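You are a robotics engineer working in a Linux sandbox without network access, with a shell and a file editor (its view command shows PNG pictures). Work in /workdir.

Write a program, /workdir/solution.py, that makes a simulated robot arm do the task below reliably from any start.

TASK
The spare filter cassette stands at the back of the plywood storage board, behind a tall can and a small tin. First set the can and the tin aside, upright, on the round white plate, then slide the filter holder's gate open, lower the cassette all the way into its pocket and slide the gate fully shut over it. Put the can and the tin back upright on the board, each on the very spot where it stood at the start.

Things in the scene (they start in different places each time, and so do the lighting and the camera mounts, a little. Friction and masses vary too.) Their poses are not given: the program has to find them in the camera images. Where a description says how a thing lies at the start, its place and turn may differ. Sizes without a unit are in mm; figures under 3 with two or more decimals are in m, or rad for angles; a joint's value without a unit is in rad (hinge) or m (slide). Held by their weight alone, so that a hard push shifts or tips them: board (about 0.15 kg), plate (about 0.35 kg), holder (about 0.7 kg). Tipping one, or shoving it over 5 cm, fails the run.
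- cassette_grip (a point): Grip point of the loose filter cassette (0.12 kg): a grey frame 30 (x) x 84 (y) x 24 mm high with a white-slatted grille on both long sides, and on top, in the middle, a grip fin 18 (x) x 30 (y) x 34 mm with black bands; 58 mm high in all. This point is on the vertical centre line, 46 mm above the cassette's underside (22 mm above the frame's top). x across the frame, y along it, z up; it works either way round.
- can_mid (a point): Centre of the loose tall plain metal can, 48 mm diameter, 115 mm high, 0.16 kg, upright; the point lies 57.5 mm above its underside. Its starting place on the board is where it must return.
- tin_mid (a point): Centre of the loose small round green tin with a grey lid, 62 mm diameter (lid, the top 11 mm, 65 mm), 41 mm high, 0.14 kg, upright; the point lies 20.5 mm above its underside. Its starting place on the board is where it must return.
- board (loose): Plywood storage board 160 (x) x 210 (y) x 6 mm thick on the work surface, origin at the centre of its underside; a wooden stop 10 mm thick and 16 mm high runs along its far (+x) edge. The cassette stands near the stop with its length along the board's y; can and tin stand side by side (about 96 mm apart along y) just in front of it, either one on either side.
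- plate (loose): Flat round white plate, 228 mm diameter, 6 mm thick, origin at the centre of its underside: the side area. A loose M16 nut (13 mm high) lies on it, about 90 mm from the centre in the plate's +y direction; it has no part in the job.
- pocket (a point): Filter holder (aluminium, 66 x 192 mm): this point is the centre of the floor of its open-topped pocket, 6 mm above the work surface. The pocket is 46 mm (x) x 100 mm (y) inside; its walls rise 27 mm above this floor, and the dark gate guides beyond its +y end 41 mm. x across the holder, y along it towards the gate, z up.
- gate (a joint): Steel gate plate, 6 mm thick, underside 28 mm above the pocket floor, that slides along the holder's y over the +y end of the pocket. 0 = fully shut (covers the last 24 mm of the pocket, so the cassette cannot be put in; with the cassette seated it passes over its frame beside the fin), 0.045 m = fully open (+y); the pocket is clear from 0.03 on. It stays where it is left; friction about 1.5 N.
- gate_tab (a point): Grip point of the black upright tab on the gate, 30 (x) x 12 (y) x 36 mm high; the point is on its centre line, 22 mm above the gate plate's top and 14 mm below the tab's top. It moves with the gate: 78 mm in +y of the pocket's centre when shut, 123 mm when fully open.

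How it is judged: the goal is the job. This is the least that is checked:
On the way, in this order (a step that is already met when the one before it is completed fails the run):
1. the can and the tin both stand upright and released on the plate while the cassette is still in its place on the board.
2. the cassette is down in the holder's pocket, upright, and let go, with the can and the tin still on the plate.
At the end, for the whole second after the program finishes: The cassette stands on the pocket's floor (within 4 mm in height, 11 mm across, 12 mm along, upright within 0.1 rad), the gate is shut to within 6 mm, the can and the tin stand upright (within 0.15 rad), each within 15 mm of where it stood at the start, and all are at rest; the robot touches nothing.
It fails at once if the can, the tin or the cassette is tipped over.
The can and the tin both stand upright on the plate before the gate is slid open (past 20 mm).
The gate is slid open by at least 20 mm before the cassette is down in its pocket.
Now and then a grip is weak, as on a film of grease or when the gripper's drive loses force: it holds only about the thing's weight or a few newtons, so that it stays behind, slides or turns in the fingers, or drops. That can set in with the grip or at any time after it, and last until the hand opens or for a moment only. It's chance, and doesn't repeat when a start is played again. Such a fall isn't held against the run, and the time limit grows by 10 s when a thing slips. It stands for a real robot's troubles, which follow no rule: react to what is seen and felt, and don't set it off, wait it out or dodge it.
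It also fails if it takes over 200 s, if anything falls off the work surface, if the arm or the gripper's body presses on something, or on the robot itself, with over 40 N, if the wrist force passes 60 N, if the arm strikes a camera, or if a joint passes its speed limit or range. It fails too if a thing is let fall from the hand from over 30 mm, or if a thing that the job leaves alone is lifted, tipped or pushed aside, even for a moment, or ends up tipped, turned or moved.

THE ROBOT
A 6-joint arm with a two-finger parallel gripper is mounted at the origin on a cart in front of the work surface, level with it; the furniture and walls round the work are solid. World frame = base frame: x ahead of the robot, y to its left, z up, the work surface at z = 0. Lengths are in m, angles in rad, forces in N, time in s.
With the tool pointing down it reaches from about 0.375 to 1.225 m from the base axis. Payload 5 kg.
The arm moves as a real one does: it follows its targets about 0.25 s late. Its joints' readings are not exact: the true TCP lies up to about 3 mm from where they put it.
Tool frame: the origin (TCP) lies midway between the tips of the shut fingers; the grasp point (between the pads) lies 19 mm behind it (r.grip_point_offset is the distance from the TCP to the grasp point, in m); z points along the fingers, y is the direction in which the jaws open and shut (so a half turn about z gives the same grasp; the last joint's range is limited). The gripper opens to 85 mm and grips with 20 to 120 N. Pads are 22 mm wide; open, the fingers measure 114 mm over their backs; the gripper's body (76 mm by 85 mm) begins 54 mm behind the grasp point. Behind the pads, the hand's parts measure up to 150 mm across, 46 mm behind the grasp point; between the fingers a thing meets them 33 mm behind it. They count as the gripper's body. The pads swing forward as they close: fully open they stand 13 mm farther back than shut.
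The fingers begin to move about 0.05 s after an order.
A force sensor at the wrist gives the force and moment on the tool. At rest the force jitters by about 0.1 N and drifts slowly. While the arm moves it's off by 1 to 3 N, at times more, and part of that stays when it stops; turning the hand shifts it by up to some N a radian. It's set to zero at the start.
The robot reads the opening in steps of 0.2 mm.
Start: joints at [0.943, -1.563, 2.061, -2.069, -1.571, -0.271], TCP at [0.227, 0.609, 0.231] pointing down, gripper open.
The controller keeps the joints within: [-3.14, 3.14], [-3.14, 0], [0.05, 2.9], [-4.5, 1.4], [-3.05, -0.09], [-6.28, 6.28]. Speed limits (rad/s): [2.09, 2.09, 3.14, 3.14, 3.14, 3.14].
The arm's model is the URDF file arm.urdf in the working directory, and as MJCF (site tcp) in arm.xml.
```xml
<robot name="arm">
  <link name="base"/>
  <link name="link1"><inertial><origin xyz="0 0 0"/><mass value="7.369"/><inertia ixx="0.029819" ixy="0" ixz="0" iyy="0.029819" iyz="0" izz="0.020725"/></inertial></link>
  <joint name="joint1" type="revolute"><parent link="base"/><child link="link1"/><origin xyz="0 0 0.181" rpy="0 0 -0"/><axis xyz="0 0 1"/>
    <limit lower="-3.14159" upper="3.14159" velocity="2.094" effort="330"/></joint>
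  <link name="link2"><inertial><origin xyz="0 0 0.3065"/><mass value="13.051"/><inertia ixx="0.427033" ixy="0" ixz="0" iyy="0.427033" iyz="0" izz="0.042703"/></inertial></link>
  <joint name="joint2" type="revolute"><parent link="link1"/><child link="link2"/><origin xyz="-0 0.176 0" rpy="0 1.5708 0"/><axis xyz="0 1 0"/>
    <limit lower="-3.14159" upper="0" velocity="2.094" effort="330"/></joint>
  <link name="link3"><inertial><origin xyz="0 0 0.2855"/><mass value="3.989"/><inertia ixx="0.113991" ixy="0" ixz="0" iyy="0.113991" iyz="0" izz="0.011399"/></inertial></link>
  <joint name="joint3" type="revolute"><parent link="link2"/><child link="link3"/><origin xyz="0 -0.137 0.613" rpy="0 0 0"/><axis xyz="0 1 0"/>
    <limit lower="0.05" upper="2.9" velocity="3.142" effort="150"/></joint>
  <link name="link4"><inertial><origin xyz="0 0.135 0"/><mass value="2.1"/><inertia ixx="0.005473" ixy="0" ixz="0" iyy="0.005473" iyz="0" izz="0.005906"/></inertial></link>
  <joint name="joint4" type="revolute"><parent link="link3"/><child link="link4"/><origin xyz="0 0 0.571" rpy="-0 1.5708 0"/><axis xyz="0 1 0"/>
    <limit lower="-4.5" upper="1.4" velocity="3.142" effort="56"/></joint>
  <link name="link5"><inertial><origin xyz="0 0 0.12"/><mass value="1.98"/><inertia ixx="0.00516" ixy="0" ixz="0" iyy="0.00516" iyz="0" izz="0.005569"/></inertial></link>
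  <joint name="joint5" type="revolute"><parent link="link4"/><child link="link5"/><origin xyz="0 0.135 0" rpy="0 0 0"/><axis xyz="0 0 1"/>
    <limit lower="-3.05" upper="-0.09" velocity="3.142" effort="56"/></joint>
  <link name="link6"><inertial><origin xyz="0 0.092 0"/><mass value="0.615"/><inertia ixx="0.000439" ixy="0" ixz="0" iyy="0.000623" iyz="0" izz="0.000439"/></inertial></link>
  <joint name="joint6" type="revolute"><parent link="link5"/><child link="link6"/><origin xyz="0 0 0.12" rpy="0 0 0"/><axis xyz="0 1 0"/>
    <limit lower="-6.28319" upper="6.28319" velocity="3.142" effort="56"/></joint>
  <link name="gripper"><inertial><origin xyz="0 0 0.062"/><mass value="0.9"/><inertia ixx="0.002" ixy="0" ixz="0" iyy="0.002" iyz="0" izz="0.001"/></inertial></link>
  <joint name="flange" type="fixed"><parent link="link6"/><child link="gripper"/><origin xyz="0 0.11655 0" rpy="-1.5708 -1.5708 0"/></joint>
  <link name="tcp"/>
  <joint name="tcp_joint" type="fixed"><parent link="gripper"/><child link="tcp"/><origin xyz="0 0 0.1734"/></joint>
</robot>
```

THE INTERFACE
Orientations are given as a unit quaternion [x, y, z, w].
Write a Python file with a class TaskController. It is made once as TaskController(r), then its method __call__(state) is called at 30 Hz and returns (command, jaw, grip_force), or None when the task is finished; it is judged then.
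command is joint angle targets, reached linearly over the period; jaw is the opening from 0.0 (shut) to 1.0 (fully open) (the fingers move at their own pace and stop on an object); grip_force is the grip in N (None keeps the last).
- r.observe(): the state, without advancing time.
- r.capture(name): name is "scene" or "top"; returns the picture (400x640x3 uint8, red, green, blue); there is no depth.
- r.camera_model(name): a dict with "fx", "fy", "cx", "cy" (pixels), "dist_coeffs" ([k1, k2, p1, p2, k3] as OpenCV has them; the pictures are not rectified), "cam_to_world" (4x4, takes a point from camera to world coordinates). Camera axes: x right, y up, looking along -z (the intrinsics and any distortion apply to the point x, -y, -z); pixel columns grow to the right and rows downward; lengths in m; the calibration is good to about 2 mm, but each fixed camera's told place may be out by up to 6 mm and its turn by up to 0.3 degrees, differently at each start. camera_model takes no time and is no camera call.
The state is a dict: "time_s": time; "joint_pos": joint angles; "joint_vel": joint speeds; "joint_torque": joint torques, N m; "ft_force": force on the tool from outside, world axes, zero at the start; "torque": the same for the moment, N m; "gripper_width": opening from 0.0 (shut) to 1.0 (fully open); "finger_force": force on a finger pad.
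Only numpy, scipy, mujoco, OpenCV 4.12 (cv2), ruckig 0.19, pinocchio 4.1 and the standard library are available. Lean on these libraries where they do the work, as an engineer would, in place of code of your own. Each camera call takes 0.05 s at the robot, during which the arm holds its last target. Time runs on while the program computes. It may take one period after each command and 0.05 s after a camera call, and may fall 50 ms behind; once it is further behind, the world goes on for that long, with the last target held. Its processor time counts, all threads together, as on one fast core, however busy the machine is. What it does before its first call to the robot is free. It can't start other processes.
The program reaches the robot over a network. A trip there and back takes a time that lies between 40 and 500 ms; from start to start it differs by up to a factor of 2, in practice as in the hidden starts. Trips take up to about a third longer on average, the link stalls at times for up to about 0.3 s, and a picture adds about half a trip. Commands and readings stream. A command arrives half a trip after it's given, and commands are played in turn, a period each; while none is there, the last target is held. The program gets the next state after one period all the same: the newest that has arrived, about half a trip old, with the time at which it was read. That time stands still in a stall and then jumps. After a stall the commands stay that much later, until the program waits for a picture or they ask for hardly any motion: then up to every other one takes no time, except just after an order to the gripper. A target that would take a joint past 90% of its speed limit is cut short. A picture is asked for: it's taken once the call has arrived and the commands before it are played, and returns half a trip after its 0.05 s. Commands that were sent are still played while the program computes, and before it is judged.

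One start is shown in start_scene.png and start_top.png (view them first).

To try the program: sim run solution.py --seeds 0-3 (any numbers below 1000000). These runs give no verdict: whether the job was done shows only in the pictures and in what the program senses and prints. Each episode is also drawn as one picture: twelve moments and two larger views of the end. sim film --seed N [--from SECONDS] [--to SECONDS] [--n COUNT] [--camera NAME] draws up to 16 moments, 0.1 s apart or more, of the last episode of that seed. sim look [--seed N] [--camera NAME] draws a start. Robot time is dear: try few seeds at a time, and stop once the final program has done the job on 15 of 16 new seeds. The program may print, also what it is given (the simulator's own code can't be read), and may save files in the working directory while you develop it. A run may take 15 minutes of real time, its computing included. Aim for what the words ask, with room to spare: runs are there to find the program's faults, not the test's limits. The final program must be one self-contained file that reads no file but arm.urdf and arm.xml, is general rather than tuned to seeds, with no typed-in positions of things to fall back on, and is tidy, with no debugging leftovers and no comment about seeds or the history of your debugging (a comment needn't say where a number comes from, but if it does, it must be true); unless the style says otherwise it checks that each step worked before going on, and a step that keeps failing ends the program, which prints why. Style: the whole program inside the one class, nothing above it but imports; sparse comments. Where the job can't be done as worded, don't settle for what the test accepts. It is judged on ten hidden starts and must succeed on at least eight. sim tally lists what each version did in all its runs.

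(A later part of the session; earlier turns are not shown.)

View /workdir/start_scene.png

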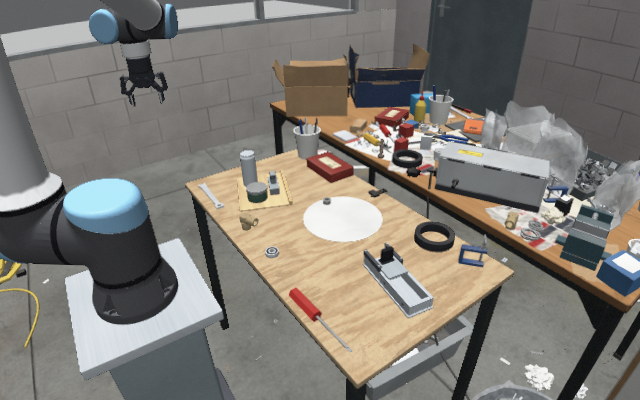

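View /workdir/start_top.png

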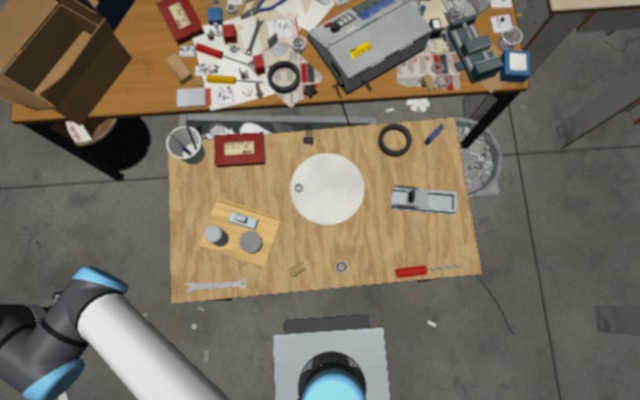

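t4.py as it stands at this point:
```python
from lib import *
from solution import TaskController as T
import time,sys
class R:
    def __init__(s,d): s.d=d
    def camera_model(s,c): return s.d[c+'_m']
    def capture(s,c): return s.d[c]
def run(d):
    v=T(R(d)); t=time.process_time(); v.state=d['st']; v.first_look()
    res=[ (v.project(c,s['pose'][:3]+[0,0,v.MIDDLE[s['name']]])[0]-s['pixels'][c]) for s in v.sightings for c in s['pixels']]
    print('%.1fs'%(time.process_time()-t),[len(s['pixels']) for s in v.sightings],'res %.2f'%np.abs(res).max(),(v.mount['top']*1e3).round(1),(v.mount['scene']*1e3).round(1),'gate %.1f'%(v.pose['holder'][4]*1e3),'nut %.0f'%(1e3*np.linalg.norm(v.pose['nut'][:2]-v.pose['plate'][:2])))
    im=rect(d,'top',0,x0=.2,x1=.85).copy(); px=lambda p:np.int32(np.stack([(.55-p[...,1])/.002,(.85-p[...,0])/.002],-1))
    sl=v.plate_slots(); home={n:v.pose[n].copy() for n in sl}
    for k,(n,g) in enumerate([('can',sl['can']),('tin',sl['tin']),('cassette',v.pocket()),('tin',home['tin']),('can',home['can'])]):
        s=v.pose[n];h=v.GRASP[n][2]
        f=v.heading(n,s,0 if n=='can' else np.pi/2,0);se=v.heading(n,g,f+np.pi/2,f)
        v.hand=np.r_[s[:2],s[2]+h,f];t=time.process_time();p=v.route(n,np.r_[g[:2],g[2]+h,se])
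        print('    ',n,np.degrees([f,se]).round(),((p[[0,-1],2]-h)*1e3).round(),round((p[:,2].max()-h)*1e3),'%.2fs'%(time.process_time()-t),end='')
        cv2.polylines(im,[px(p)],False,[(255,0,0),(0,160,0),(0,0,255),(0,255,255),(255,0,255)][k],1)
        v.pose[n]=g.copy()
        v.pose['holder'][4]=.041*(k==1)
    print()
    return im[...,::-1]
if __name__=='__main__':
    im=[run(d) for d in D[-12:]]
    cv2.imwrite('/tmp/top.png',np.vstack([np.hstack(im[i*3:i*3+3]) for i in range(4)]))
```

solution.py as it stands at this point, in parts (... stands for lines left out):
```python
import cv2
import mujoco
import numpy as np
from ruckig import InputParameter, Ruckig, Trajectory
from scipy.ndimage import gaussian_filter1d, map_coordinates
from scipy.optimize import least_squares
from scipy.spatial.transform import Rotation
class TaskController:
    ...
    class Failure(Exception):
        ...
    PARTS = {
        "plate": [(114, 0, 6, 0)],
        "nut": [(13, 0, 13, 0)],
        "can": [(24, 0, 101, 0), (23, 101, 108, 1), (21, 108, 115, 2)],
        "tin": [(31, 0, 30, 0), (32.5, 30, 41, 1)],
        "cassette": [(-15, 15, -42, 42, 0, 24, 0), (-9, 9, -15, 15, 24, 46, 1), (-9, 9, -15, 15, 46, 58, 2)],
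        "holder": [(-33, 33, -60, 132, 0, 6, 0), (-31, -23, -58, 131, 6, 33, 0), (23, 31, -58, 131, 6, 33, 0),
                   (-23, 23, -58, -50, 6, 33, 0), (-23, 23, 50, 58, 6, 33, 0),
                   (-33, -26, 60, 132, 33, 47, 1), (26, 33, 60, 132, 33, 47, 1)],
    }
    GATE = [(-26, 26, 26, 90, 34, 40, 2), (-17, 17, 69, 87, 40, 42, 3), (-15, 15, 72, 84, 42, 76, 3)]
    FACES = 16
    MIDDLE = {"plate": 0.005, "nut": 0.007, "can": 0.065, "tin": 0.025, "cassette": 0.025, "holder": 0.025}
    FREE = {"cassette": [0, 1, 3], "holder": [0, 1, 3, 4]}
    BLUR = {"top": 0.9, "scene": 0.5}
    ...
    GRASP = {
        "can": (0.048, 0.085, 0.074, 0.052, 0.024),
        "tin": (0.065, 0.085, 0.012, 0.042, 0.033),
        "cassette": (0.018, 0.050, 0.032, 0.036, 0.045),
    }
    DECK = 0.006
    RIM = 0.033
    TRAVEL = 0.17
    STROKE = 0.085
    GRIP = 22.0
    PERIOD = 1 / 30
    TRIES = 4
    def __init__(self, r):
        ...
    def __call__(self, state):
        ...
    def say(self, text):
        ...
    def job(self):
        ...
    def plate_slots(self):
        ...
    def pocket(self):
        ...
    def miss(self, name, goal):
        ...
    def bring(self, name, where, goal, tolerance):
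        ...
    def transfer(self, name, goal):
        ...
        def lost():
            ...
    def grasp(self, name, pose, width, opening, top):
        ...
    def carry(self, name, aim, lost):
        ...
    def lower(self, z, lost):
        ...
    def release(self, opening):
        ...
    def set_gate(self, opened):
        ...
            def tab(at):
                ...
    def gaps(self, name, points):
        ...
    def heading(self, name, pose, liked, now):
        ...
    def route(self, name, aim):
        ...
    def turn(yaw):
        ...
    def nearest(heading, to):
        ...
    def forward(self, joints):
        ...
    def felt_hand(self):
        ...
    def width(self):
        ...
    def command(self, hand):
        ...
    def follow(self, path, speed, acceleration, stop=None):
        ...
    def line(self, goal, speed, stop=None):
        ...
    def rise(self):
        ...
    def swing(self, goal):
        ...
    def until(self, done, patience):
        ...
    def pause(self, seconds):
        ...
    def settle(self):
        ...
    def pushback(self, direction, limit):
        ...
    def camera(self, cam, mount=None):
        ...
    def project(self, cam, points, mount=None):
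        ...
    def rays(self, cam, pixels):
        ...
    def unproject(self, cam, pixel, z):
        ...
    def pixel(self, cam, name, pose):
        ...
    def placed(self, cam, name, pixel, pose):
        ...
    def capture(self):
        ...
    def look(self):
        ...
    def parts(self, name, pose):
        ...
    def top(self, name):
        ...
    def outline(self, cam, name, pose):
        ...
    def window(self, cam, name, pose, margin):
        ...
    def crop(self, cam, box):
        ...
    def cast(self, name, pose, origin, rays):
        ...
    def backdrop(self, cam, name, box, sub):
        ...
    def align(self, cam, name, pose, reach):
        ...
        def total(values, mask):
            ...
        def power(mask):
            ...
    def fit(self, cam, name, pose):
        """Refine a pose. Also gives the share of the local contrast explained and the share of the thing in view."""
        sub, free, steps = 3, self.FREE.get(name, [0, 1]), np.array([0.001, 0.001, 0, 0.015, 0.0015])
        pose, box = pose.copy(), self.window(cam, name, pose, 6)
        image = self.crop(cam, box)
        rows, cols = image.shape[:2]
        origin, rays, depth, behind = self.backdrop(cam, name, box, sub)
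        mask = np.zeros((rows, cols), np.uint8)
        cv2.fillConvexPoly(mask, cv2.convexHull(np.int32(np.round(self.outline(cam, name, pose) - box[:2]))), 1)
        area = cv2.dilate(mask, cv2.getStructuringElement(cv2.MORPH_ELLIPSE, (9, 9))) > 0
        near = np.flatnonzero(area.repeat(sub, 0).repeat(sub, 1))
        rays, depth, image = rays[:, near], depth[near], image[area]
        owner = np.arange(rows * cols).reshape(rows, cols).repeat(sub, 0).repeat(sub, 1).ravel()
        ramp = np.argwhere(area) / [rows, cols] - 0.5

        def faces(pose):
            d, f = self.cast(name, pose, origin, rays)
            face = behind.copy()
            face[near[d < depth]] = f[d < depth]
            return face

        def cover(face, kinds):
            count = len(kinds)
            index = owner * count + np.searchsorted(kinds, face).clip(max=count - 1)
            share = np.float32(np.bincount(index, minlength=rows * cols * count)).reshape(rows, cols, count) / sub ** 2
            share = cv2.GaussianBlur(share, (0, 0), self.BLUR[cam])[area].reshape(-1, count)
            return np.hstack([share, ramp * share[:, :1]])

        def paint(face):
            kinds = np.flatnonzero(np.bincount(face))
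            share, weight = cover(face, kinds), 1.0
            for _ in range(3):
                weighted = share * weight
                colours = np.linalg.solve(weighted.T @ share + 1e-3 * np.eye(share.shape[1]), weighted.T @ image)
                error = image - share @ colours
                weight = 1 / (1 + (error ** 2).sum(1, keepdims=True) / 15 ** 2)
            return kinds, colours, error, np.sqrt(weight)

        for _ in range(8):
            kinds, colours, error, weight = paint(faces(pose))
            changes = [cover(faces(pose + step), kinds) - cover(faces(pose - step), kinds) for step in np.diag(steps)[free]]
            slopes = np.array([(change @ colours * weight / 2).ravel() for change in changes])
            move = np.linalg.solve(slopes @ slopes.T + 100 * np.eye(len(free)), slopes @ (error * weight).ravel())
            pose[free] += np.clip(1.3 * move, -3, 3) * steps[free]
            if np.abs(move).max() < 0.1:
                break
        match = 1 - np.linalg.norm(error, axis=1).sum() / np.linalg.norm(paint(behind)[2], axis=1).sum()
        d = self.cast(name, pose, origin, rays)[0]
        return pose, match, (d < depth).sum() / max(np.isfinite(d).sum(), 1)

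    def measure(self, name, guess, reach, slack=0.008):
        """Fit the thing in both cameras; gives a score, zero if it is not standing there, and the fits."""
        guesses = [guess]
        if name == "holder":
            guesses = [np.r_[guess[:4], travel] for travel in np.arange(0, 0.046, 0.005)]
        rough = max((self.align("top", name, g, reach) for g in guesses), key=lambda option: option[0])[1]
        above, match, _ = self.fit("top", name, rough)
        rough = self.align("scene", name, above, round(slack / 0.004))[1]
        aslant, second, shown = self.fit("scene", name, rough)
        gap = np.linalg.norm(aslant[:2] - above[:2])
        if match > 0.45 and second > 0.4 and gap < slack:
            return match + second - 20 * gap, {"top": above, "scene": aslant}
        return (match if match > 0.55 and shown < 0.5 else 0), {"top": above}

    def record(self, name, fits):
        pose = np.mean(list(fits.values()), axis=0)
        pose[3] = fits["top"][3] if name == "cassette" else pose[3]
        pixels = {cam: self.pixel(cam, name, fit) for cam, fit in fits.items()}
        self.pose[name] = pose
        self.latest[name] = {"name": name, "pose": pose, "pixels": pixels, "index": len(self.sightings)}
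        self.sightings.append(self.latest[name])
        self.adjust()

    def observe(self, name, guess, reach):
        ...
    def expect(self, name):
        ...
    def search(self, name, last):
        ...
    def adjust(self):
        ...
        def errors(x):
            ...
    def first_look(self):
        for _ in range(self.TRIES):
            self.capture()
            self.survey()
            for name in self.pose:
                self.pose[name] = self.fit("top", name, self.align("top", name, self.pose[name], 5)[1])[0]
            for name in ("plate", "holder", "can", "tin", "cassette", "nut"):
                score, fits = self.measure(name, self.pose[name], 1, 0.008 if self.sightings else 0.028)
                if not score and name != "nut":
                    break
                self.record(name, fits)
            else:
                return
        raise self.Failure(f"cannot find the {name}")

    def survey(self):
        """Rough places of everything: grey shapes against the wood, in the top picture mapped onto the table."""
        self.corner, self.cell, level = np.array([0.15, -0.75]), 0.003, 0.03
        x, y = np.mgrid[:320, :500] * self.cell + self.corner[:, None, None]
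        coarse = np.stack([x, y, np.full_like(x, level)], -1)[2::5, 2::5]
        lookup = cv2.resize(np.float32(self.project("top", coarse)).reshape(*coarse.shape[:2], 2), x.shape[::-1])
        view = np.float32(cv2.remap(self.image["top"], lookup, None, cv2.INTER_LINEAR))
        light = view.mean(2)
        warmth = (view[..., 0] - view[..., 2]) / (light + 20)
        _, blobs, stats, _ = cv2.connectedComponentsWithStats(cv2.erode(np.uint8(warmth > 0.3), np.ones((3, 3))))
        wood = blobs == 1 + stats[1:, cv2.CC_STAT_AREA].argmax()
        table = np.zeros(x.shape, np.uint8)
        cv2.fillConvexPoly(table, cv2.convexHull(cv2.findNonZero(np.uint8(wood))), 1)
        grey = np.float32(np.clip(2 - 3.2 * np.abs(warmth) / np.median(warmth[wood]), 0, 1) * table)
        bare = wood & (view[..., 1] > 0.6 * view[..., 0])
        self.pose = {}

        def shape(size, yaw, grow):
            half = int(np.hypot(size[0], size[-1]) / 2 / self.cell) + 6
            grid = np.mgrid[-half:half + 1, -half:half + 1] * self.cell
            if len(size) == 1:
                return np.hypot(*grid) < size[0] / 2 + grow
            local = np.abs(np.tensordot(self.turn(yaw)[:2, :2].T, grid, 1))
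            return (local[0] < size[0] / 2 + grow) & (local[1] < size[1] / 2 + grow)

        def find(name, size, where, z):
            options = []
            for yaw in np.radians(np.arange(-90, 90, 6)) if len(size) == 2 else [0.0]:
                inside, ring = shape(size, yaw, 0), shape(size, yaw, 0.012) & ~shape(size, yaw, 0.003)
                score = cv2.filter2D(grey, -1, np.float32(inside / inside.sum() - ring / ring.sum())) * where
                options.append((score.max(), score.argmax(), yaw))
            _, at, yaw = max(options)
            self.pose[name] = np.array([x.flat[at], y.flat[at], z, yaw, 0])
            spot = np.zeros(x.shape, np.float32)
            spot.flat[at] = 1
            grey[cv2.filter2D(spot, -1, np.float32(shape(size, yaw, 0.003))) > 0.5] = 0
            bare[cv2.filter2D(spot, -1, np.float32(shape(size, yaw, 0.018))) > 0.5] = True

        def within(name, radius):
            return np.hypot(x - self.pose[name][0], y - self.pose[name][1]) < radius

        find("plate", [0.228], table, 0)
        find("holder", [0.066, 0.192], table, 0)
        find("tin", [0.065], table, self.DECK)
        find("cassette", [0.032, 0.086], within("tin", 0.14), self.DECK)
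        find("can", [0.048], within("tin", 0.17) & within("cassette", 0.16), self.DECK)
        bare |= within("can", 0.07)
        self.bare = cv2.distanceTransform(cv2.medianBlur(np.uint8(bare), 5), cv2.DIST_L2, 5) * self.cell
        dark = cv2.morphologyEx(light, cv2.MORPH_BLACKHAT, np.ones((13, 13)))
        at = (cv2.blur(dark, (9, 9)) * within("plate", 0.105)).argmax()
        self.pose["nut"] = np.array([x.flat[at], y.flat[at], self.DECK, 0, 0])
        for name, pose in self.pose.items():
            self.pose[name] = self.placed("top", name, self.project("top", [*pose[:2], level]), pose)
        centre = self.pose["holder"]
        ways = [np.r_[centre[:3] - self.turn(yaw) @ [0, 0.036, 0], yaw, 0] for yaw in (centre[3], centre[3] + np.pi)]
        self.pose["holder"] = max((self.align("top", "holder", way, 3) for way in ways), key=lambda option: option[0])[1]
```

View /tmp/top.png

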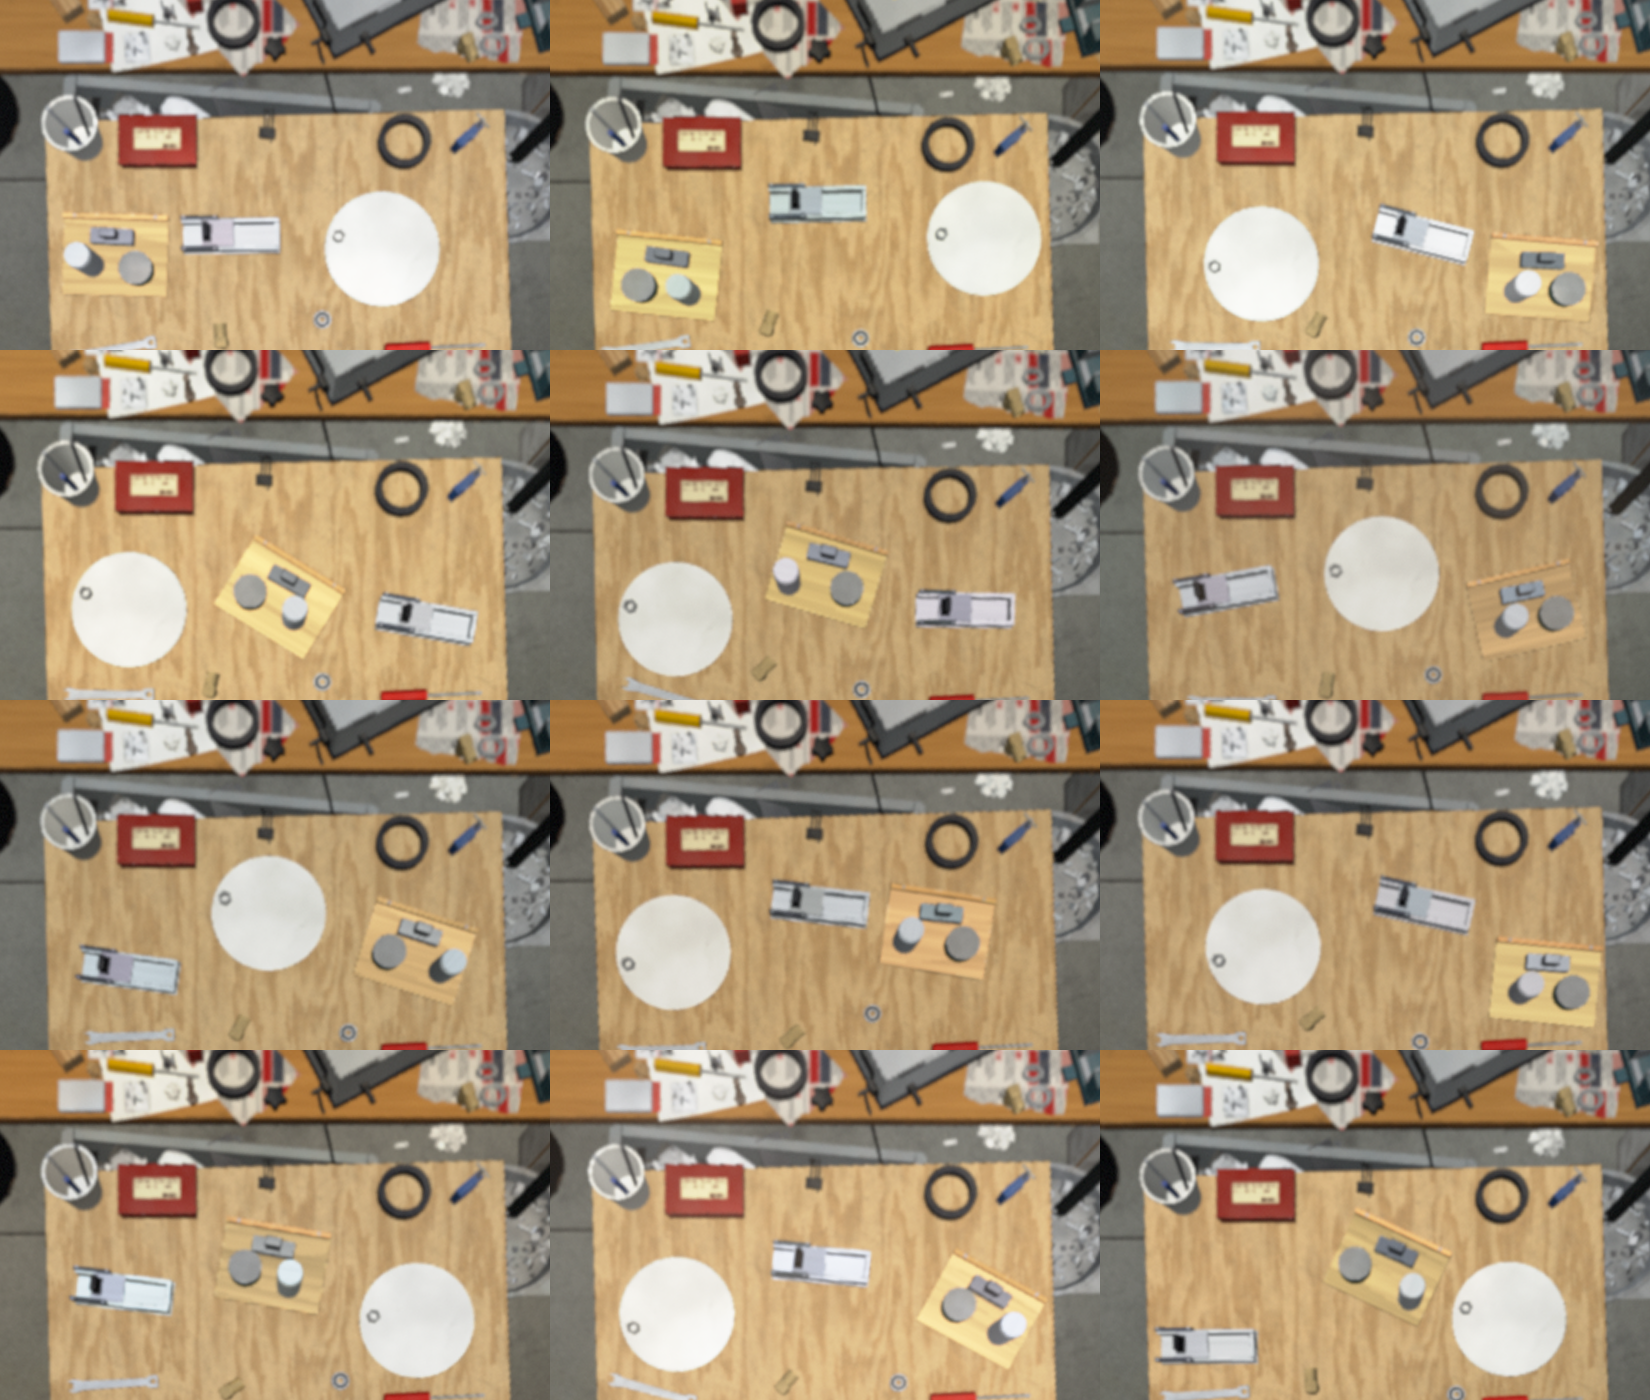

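```bash
cd /workdir; python - <<'E'
s=open('solution.py').read()
def rep(a,b):
    global s
    assert s.count(a)==1,(s.count(a),a)
    s=s.replace(a,b)
rep("rays, depth, image = rays[:, near], depth[near], image[area]","rays, depth = rays[:, near], depth[near]")
rep("        ramp = np.argwhere(area) / [rows, cols] - 0.5\n","")
rep('''            share = cv2.GaussianBlur(share, (0, 0), self.BLUR[cam])[area].reshape(-1, count)
            return np.hstack([share, ramp * share[:, :1]])

        def paint(face):
            kinds = np.flatnonzero(np.bincount(face))
            share, weight = cover(face, kinds), 1.0
            for _ in range(3):
                weighted = share * weight
                colours = np.linalg.solve(weighted.T @ share + 1e-3 * np.eye(share.shape[1]), weighted.T @ image)
                error = image - share @ colours
                weight = 1 / (1 + (error ** 2).sum(1, keepdims=True) / 15 ** 2)
            return kinds, colours, error, np.sqrt(weight)
''','''            return cv2.GaussianBlur(share, (0, 0), self.BLUR[cam])[area].reshape(-1, count)

        # What no model covers (face 0) is filled in from the pixels around; each face gets the colour that fits best.
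        taken = np.uint8(faces(pose).reshape(rows, sub, cols, sub).any((1, 3)))
        clear = np.float32(cv2.dilate(taken, np.ones((3, 3))) == 0)[..., None] + 1e-6
        spread = np.dstack([image * clear, clear])
        spread = (cv2.GaussianBlur(spread, (0, 0), 1.2) + 0.01 * cv2.GaussianBlur(spread, (0, 0), 6))[area]
        ground, image = spread[:, :3] / spread[:, 3:], image[area]

        def paint(face):
            kinds = np.union1d(0, np.flatnonzero(np.bincount(face)))
            share, weight = cover(face, kinds), 1.0
            rest = image - share[:, :1] * ground
            for _ in range(3):
                weighted = share * weight
                colours = np.linalg.solve(weighted.T @ share + 1e-3 * np.eye(len(kinds)), weighted.T @ rest)
                error = rest - share @ colours
                weight = 1 / (1 + (error ** 2).sum(1, keepdims=True) / 15 ** 2)
            return kinds, colours, error, np.sqrt(weight)
''')
rep("[(change @ colours * weight / 2).ravel() for change in changes]","[((change @ colours + change[:, :1] * ground) * weight / 2).ravel() for change in changes]")
rep("if match > 0.45 and second > 0.4 and gap < slack:","if match > 0.45 and second > 0.4 and shown > 0.5 and gap < slack:")
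rep("(match if match > 0.55 and shown < 0.5 else 0)","(match if match > 0.6 else 0)")
rep('''        self.sightings.append(self.latest[name])
        self.adjust()
''','''        self.sightings.append(self.latest[name])
        if len(fits) > 1:
            self.adjust()
''')
rep('''                self.pose[name] = self.fit("top", name, self.align("top", name, self.pose[name], 5)[1])[0]
''','''                self.record(name, {"top": self.align("top", name, self.pose[name], 5)[1]})
''')
rep("0.008 if self.sightings else 0.028","0.028 if name == \"plate\" else 0.008")
rep("        self.pose = {}\n\n        def shape","        self.pose, self.sightings = {}, []\n\n        def shape")
open('solution.py','w').write(s)
s=open('t4.py').read()
s=s.replace("def run(d):","""_f=T.fit
def fit(s,c,n,p):
    o=_f(s,c,n,p);print('%s/%s %.2f %.1f'%(n[:3],c[0],o[1],o[2]),end=' | ');return o
T.fit=fit
def run(d):""").replace("print('%.1fs'","print('\\n%.1fs'").replace("for s in v.sightings]","for s in v.sightings[6:]]")
open('t4.py','w').write(s)
E
OMP_NUM_THREADS=1 python t4.py
```

View /tmp/top.png

```text
pla/t 0.84 1.0 | pla/s 0.88 1.0 | hol/t 0.89 1.0 | hol/s 0.88 1.0 | can/t 0.94 1.0 | can/s 0.77 0.9 | tin/t 0.89 1.0 | tin/s 0.84 1.0 | cas/t 0.90 1.0 | cas/s 0.73 0.9 | nut/t 0.62 1.0 | nut/s 0.73 1.0 | 
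3.0s [2, 2, 1, 2, 2, 2] res 0.22 [-0.6  1.2 -0.9  1.2  0.8 -0.7] [ 0.6 -1.2  0.7  0.1 -0.4  0.2] gate 2.9 nut 91
     can [  0. -90.] [87. 58.] 94 0.02s     tin [ -90. -180.] [48. 48.] 70 0.02s     cassette [-3.  0.] [42. 78.] 78 0.02s     tin [ -90. -180.] [48. 48.] 70 0.03s     can [  0. -90.] [58. 87.] 94 0.02s
pla/t 0.87 1.0 | pla/s 0.87 1.0 | hol/t 0.91 1.0 | hol/s 0.90 1.0 | can/t 0.93 1.0 | can/s 0.79 1.0 | tin/t 0.92 1.0 | tin/s 0.72 0.4 | cas/t 0.93 1.0 | cas/s 0.72 1.0 | nut/t 0.63 1.0 | nut/s 0.72 1.0 | 
3.0s [2, 2, 2, 1, 2, 2] res 0.38 [ 0.8 -2.8  1.9 -2.9 -1.2 -0.5] [-0.8  2.8 -1.1 -0.7  0.8  1.4] gate 2.5 nut 88
     can [  0. -90.] [58. 58.] 58 0.02s     tin [ -90. -180.] [67. 48.] 67 0.03s     cassette [-8.  1.] [42. 78.] 78 0.02s     tin [ -90. -180.] [48. 48.] 56 0.03s     can [  0. -90.] [58. 58.] 58 0.02s
pla/t 0.85 1.0 | pla/s 0.82 1.0 | hol/t 0.92 1.0 | hol/s 0.86 0.8 | can/t 0.93 1.0 | can/s 0.86 1.0 | tin/t 0.89 1.0 | tin/s 0.87 1.0 | cas/t 0.92 1.0 | cas/s 0.79 0.8 | nut/t 0.63 1.0 | nut/s 0.72 1.0 | 
3.1s [2, 2, 2, 2, 2, 2] res 0.50 [-1.2 -0.4  1.3 -0.8  0.9 -0.5] [ 1.2  0.4 -2.6 -2.5  0.  -0.2] gate 4.5 nut 93
     can [  0. -90.] [58. 58.] 58 0.02s     tin [ -90. -180.] [67. 48.] 67 0.02s     cassette [ -3. -15.] [42. 64.] 64 0.02s     tin [ -90. -180.] [48. 48.] 50 0.02s     can [  0. -90.] [58. 58.] 58 0.02s
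pla/t 0.88 1.0 | pla/s 0.84 1.0 | hol/t 0.91 1.0 | hol/s 0.89 1.0 | can/t 0.90 1.0 | can/s 0.80 1.0 | tin/t 0.91 1.0 | tin/s 0.47 0.1 | cas/t 0.89 1.0 | cas/s 0.85 1.0 | nut/t 0.67 1.0 | nut/s 0.72 1.0 | 
2.7s [2, 2, 2, 1, 2, 2] res 0.20 [-2.3  0.7  0.1  0.5  2.  -0.5] [ 2.3 -0.7 -0.8 -1.2 -0.5 -0.9] gate 4.1 nut 91
     can [  0. -90.] [58. 58.] 58 0.02s     tin [ 60. -30.] [48. 48.] 48 0.02s     cassette [-30. -10.] [42. 78.] 78 0.02s     tin [ -90. -180.] [48. 48.] 48 0.02s     can [  0. -90.] [58. 58.] 58 0.02s
pla/t 0.85 1.0 | pla/s 0.87 1.0 | hol/t 0.90 1.0 | hol/s 0.89 1.0 | can/t 0.94 1.0 | can/s 0.88 1.0 | tin/t 0.94 1.0 | tin/s 0.85 1.0 | cas/t 0.91 1.0 | cas/s 0.78 0.9 | nut/t 0.72 1.0 | nut/s 0.68 1.0 | 
2.5s [2, 2, 2, 2, 2, 2] res 0.24 [-0.  -1.5  1.3 -2.  -0.2  2.2] [ 0.   1.5 -1.1  0.6  0.6 -2. ] gate 2.1 nut 93
     can [  0. -90.] [58. 58.] 58 0.02s     tin [ -90. -180.] [67. 48.] 67 0.02s     cassette [-13.  -1.] [42. 78.] 78 0.02s     tin [ -90. -180.] [48. 48.] 48 0.02s     can [  0. -90.] [58. 58.] 58 0.02s
pla/t 0.83 1.0 | pla/s 0.78 1.0 | hol/t 0.90 1.0 | hol/s 0.88 1.0 | can/t 0.94 1.0 | can/s 0.87 1.0 | tin/t 0.94 1.0 | tin/s 0.90 1.0 | cas/t 0.92 1.0 | cas/s 0.78 0.8 | nut/t 0.71 1.0 | nut/s 0.78 1.0 | 
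2.7s [2, 2, 2, 2, 2, 2] res 0.49 [ 0.3  1.7  0.   1.2 -0.4  0.1] [-0.3 -1.7 -3.1 -1.8  0.9 -0.2] gate 4.5 nut 92
     can [  0. -90.] [58. 58.] 58 0.02s     tin [ -80. -170.] [67. 48.] 67 0.02s     cassette [12. 10.] [42. 64.] 152 0.02s     tin [ -90. -180.] [48. 48.] 48 0.02s     can [  0. -90.] [58. 58.] 58 0.02s
pla/t 0.86 1.0 | pla/s 0.87 1.0 | hol/t 0.91 1.0 | hol/s 0.86 1.0 | can/t 0.93 1.0 | can/s 0.81 1.0 | tin/t 0.94 1.0 | tin/s 0.86 0.9 | cas/t 0.86 1.0 | cas/s 0.63 0.4 | nut/t 0.73 1.0 | nut/s 0.72 1.0 | 
2.5s [2, 2, 2, 2, 1, 2] res 0.44 [ 0.4  0.4 -0.4 -0.1 -0.1  2.4] [-0.4 -0.4 -0.7  1.7 -0.4 -2.2] gate -0.0 nut 92
     can [  0. -90.] [58. 58.] 94 0.02s     tin [ 70. -20.] [67. 48.] 67 0.02s     cassette [-18.  -8.] [42. 64.] 64 0.02s     tin [ -90. -180.] [48. 48.] 48 0.02s     can [  0. -90.] [58. 58.] 58 0.02s
pla/t 0.84 1.0 | pla/s 0.87 1.0 | hol/t 0.90 1.0 | hol/s 0.79 0.8 | can/t 0.94 1.0 | can/s 0.86 1.0 | tin/t 0.93 1.0 | tin/s 0.88 1.0 | cas/t 0.90 1.0 | cas/s 0.79 0.8 | nut/t 0.73 1.0 | nut/s 0.59 1.0 | 
2.5s [2, 2, 2, 2, 2, 2] res 0.39 [-0.   0.4 -0.6  0.2  0.1 -1.7] [ 0.  -0.4  0.2 -0.4 -0.1  1.6] gate 3.2 nut 92
     can [  0. -90.] [58. 58.] 58 0.02s     tin [ -90. -180.] [67. 48.] 67 0.02s     cassette [-6. -7.] [42. 64.] 64 0.02s     tin [ -90. -180.] [48. 48.] 48 0.02s     can [  0. -90.] [58. 58.] 58 0.02s
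pla/t 0.86 1.0 | pla/s 0.82 1.0 | hol/t 0.92 1.0 | hol/s 0.88 1.0 | can/t 0.94 1.0 | can/s 0.89 1.0 | tin/t 0.94 1.0 | tin/s 0.89 1.0 | cas/t 0.89 1.0 | cas/s 0.81 0.8 | nut/t 0.71 1.0 | nut/s 0.71 1.0 | 
2.6s [2, 2, 2, 2, 2, 2] res 0.35 [-2.5  0.2  0.9 -0.1  2.2 -0.1] [ 2.5 -0.2 -2.  -2.4 -0.6 -1.3] gate 1.2 nut 92
     can [  0. -90.] [58. 58.] 58 0.02s     tin [ -90. -180.] [67. 48.] 67 0.02s     cassette [ -4. -13.] [42. 64.] 64 0.02s     tin [ -90. -180.] [48. 48.] 48 0.02s     can [  0. -90.] [58. 58.] 58 0.02s
pla/t 0.88 1.0 | pla/s 0.86 1.0 | hol/t 0.90 1.0 | hol/s 0.86 1.0 | can/t 0.94 1.0 | can/s 0.85 1.0 | tin/t 0.92 1.0 | tin/s 0.83 0.5 | cas/t 0.87 1.0 | cas/s 0.80 0.9 | nut/t 0.67 1.0 | nut/s 0.72 1.0 | 
2.5s [2, 2, 2, 1, 2, 2] res 0.18 [ 0.7 -0.1 -0.  -0.3 -0.7 -0.2] [-0.7  0.1 -0.4  0.4  0.7  0.6] gate 3.4 nut 88
     can [  0. -90.] [58. 58.] 58 0.02s     tin [ 80. -10.] [67. 48.] 67 0.02s     cassette [-11.  -7.] [42. 64.] 64 0.02s     tin [ -90. -180.] [48. 48.] 48 0.03s     can [  0. -90.] [58. 58.] 58 0.02s
pla/t 0.85 1.0 | pla/s 0.83 1.0 | hol/t 0.90 1.0 | hol/s 0.88 1.0 | can/t 0.93 1.0 | can/s 0.76 1.0 | tin/t 0.88 1.0 | tin/s 0.75 0.5 | cas/t 0.86 1.0 | cas/s 0.75 0.9 | nut/t 0.66 1.0 | nut/s 0.64 1.0 | 
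2.7s [2, 2, 2, 1, 2, 2] res 0.53 [ 0.9  0.5  0.3  0.2 -1.   0.4] [-0.9 -0.5 -2.6 -0.8  0.8 -0.1] gate 1.6 nut 90
     can [  0. -90.] [72. 58.] 94 0.02s     tin [ 60. -30.] [66. 56.] 75 0.02s     cassette [-30.  -5.] [42. 64.] 64 0.02s     tin [ -90. -180.] [56. 48.] 75 0.02s     can [  0. -90.] [58. 72.] 94 0.02s
pla/t 0.86 1.0 | pla/s 0.84 1.0 | hol/t 0.90 1.0 | hol/s 0.87 1.0 | can/t 0.92 1.0 | can/s 0.80 1.0 | tin/t 0.92 1.0 | tin/s 0.68 0.3 | cas/t 0.93 1.0 | cas/s 0.81 1.0 | nut/t 0.65 1.0 | nut/s 0.74 1.0 | 
2.5s [2, 2, 2, 1, 2, 2] res 0.29 [ 0.  -0.5  0.3 -0.8 -0.2  0.2] [-0.   0.5 -0.1  0.4  0.3 -0.1] gate 3.5 nut 90
     can [  0. -90.] [58. 58.] 58 0.02s     tin [ 70. -20.] [48. 48.] 48 0.02s     cassette [-24.   0.] [42. 64.] 64 0.02s     tin [ -90. -180.] [48. 48.] 48 0.02s     can [  0. -90.] [58. 58.] 58 0.02s
```

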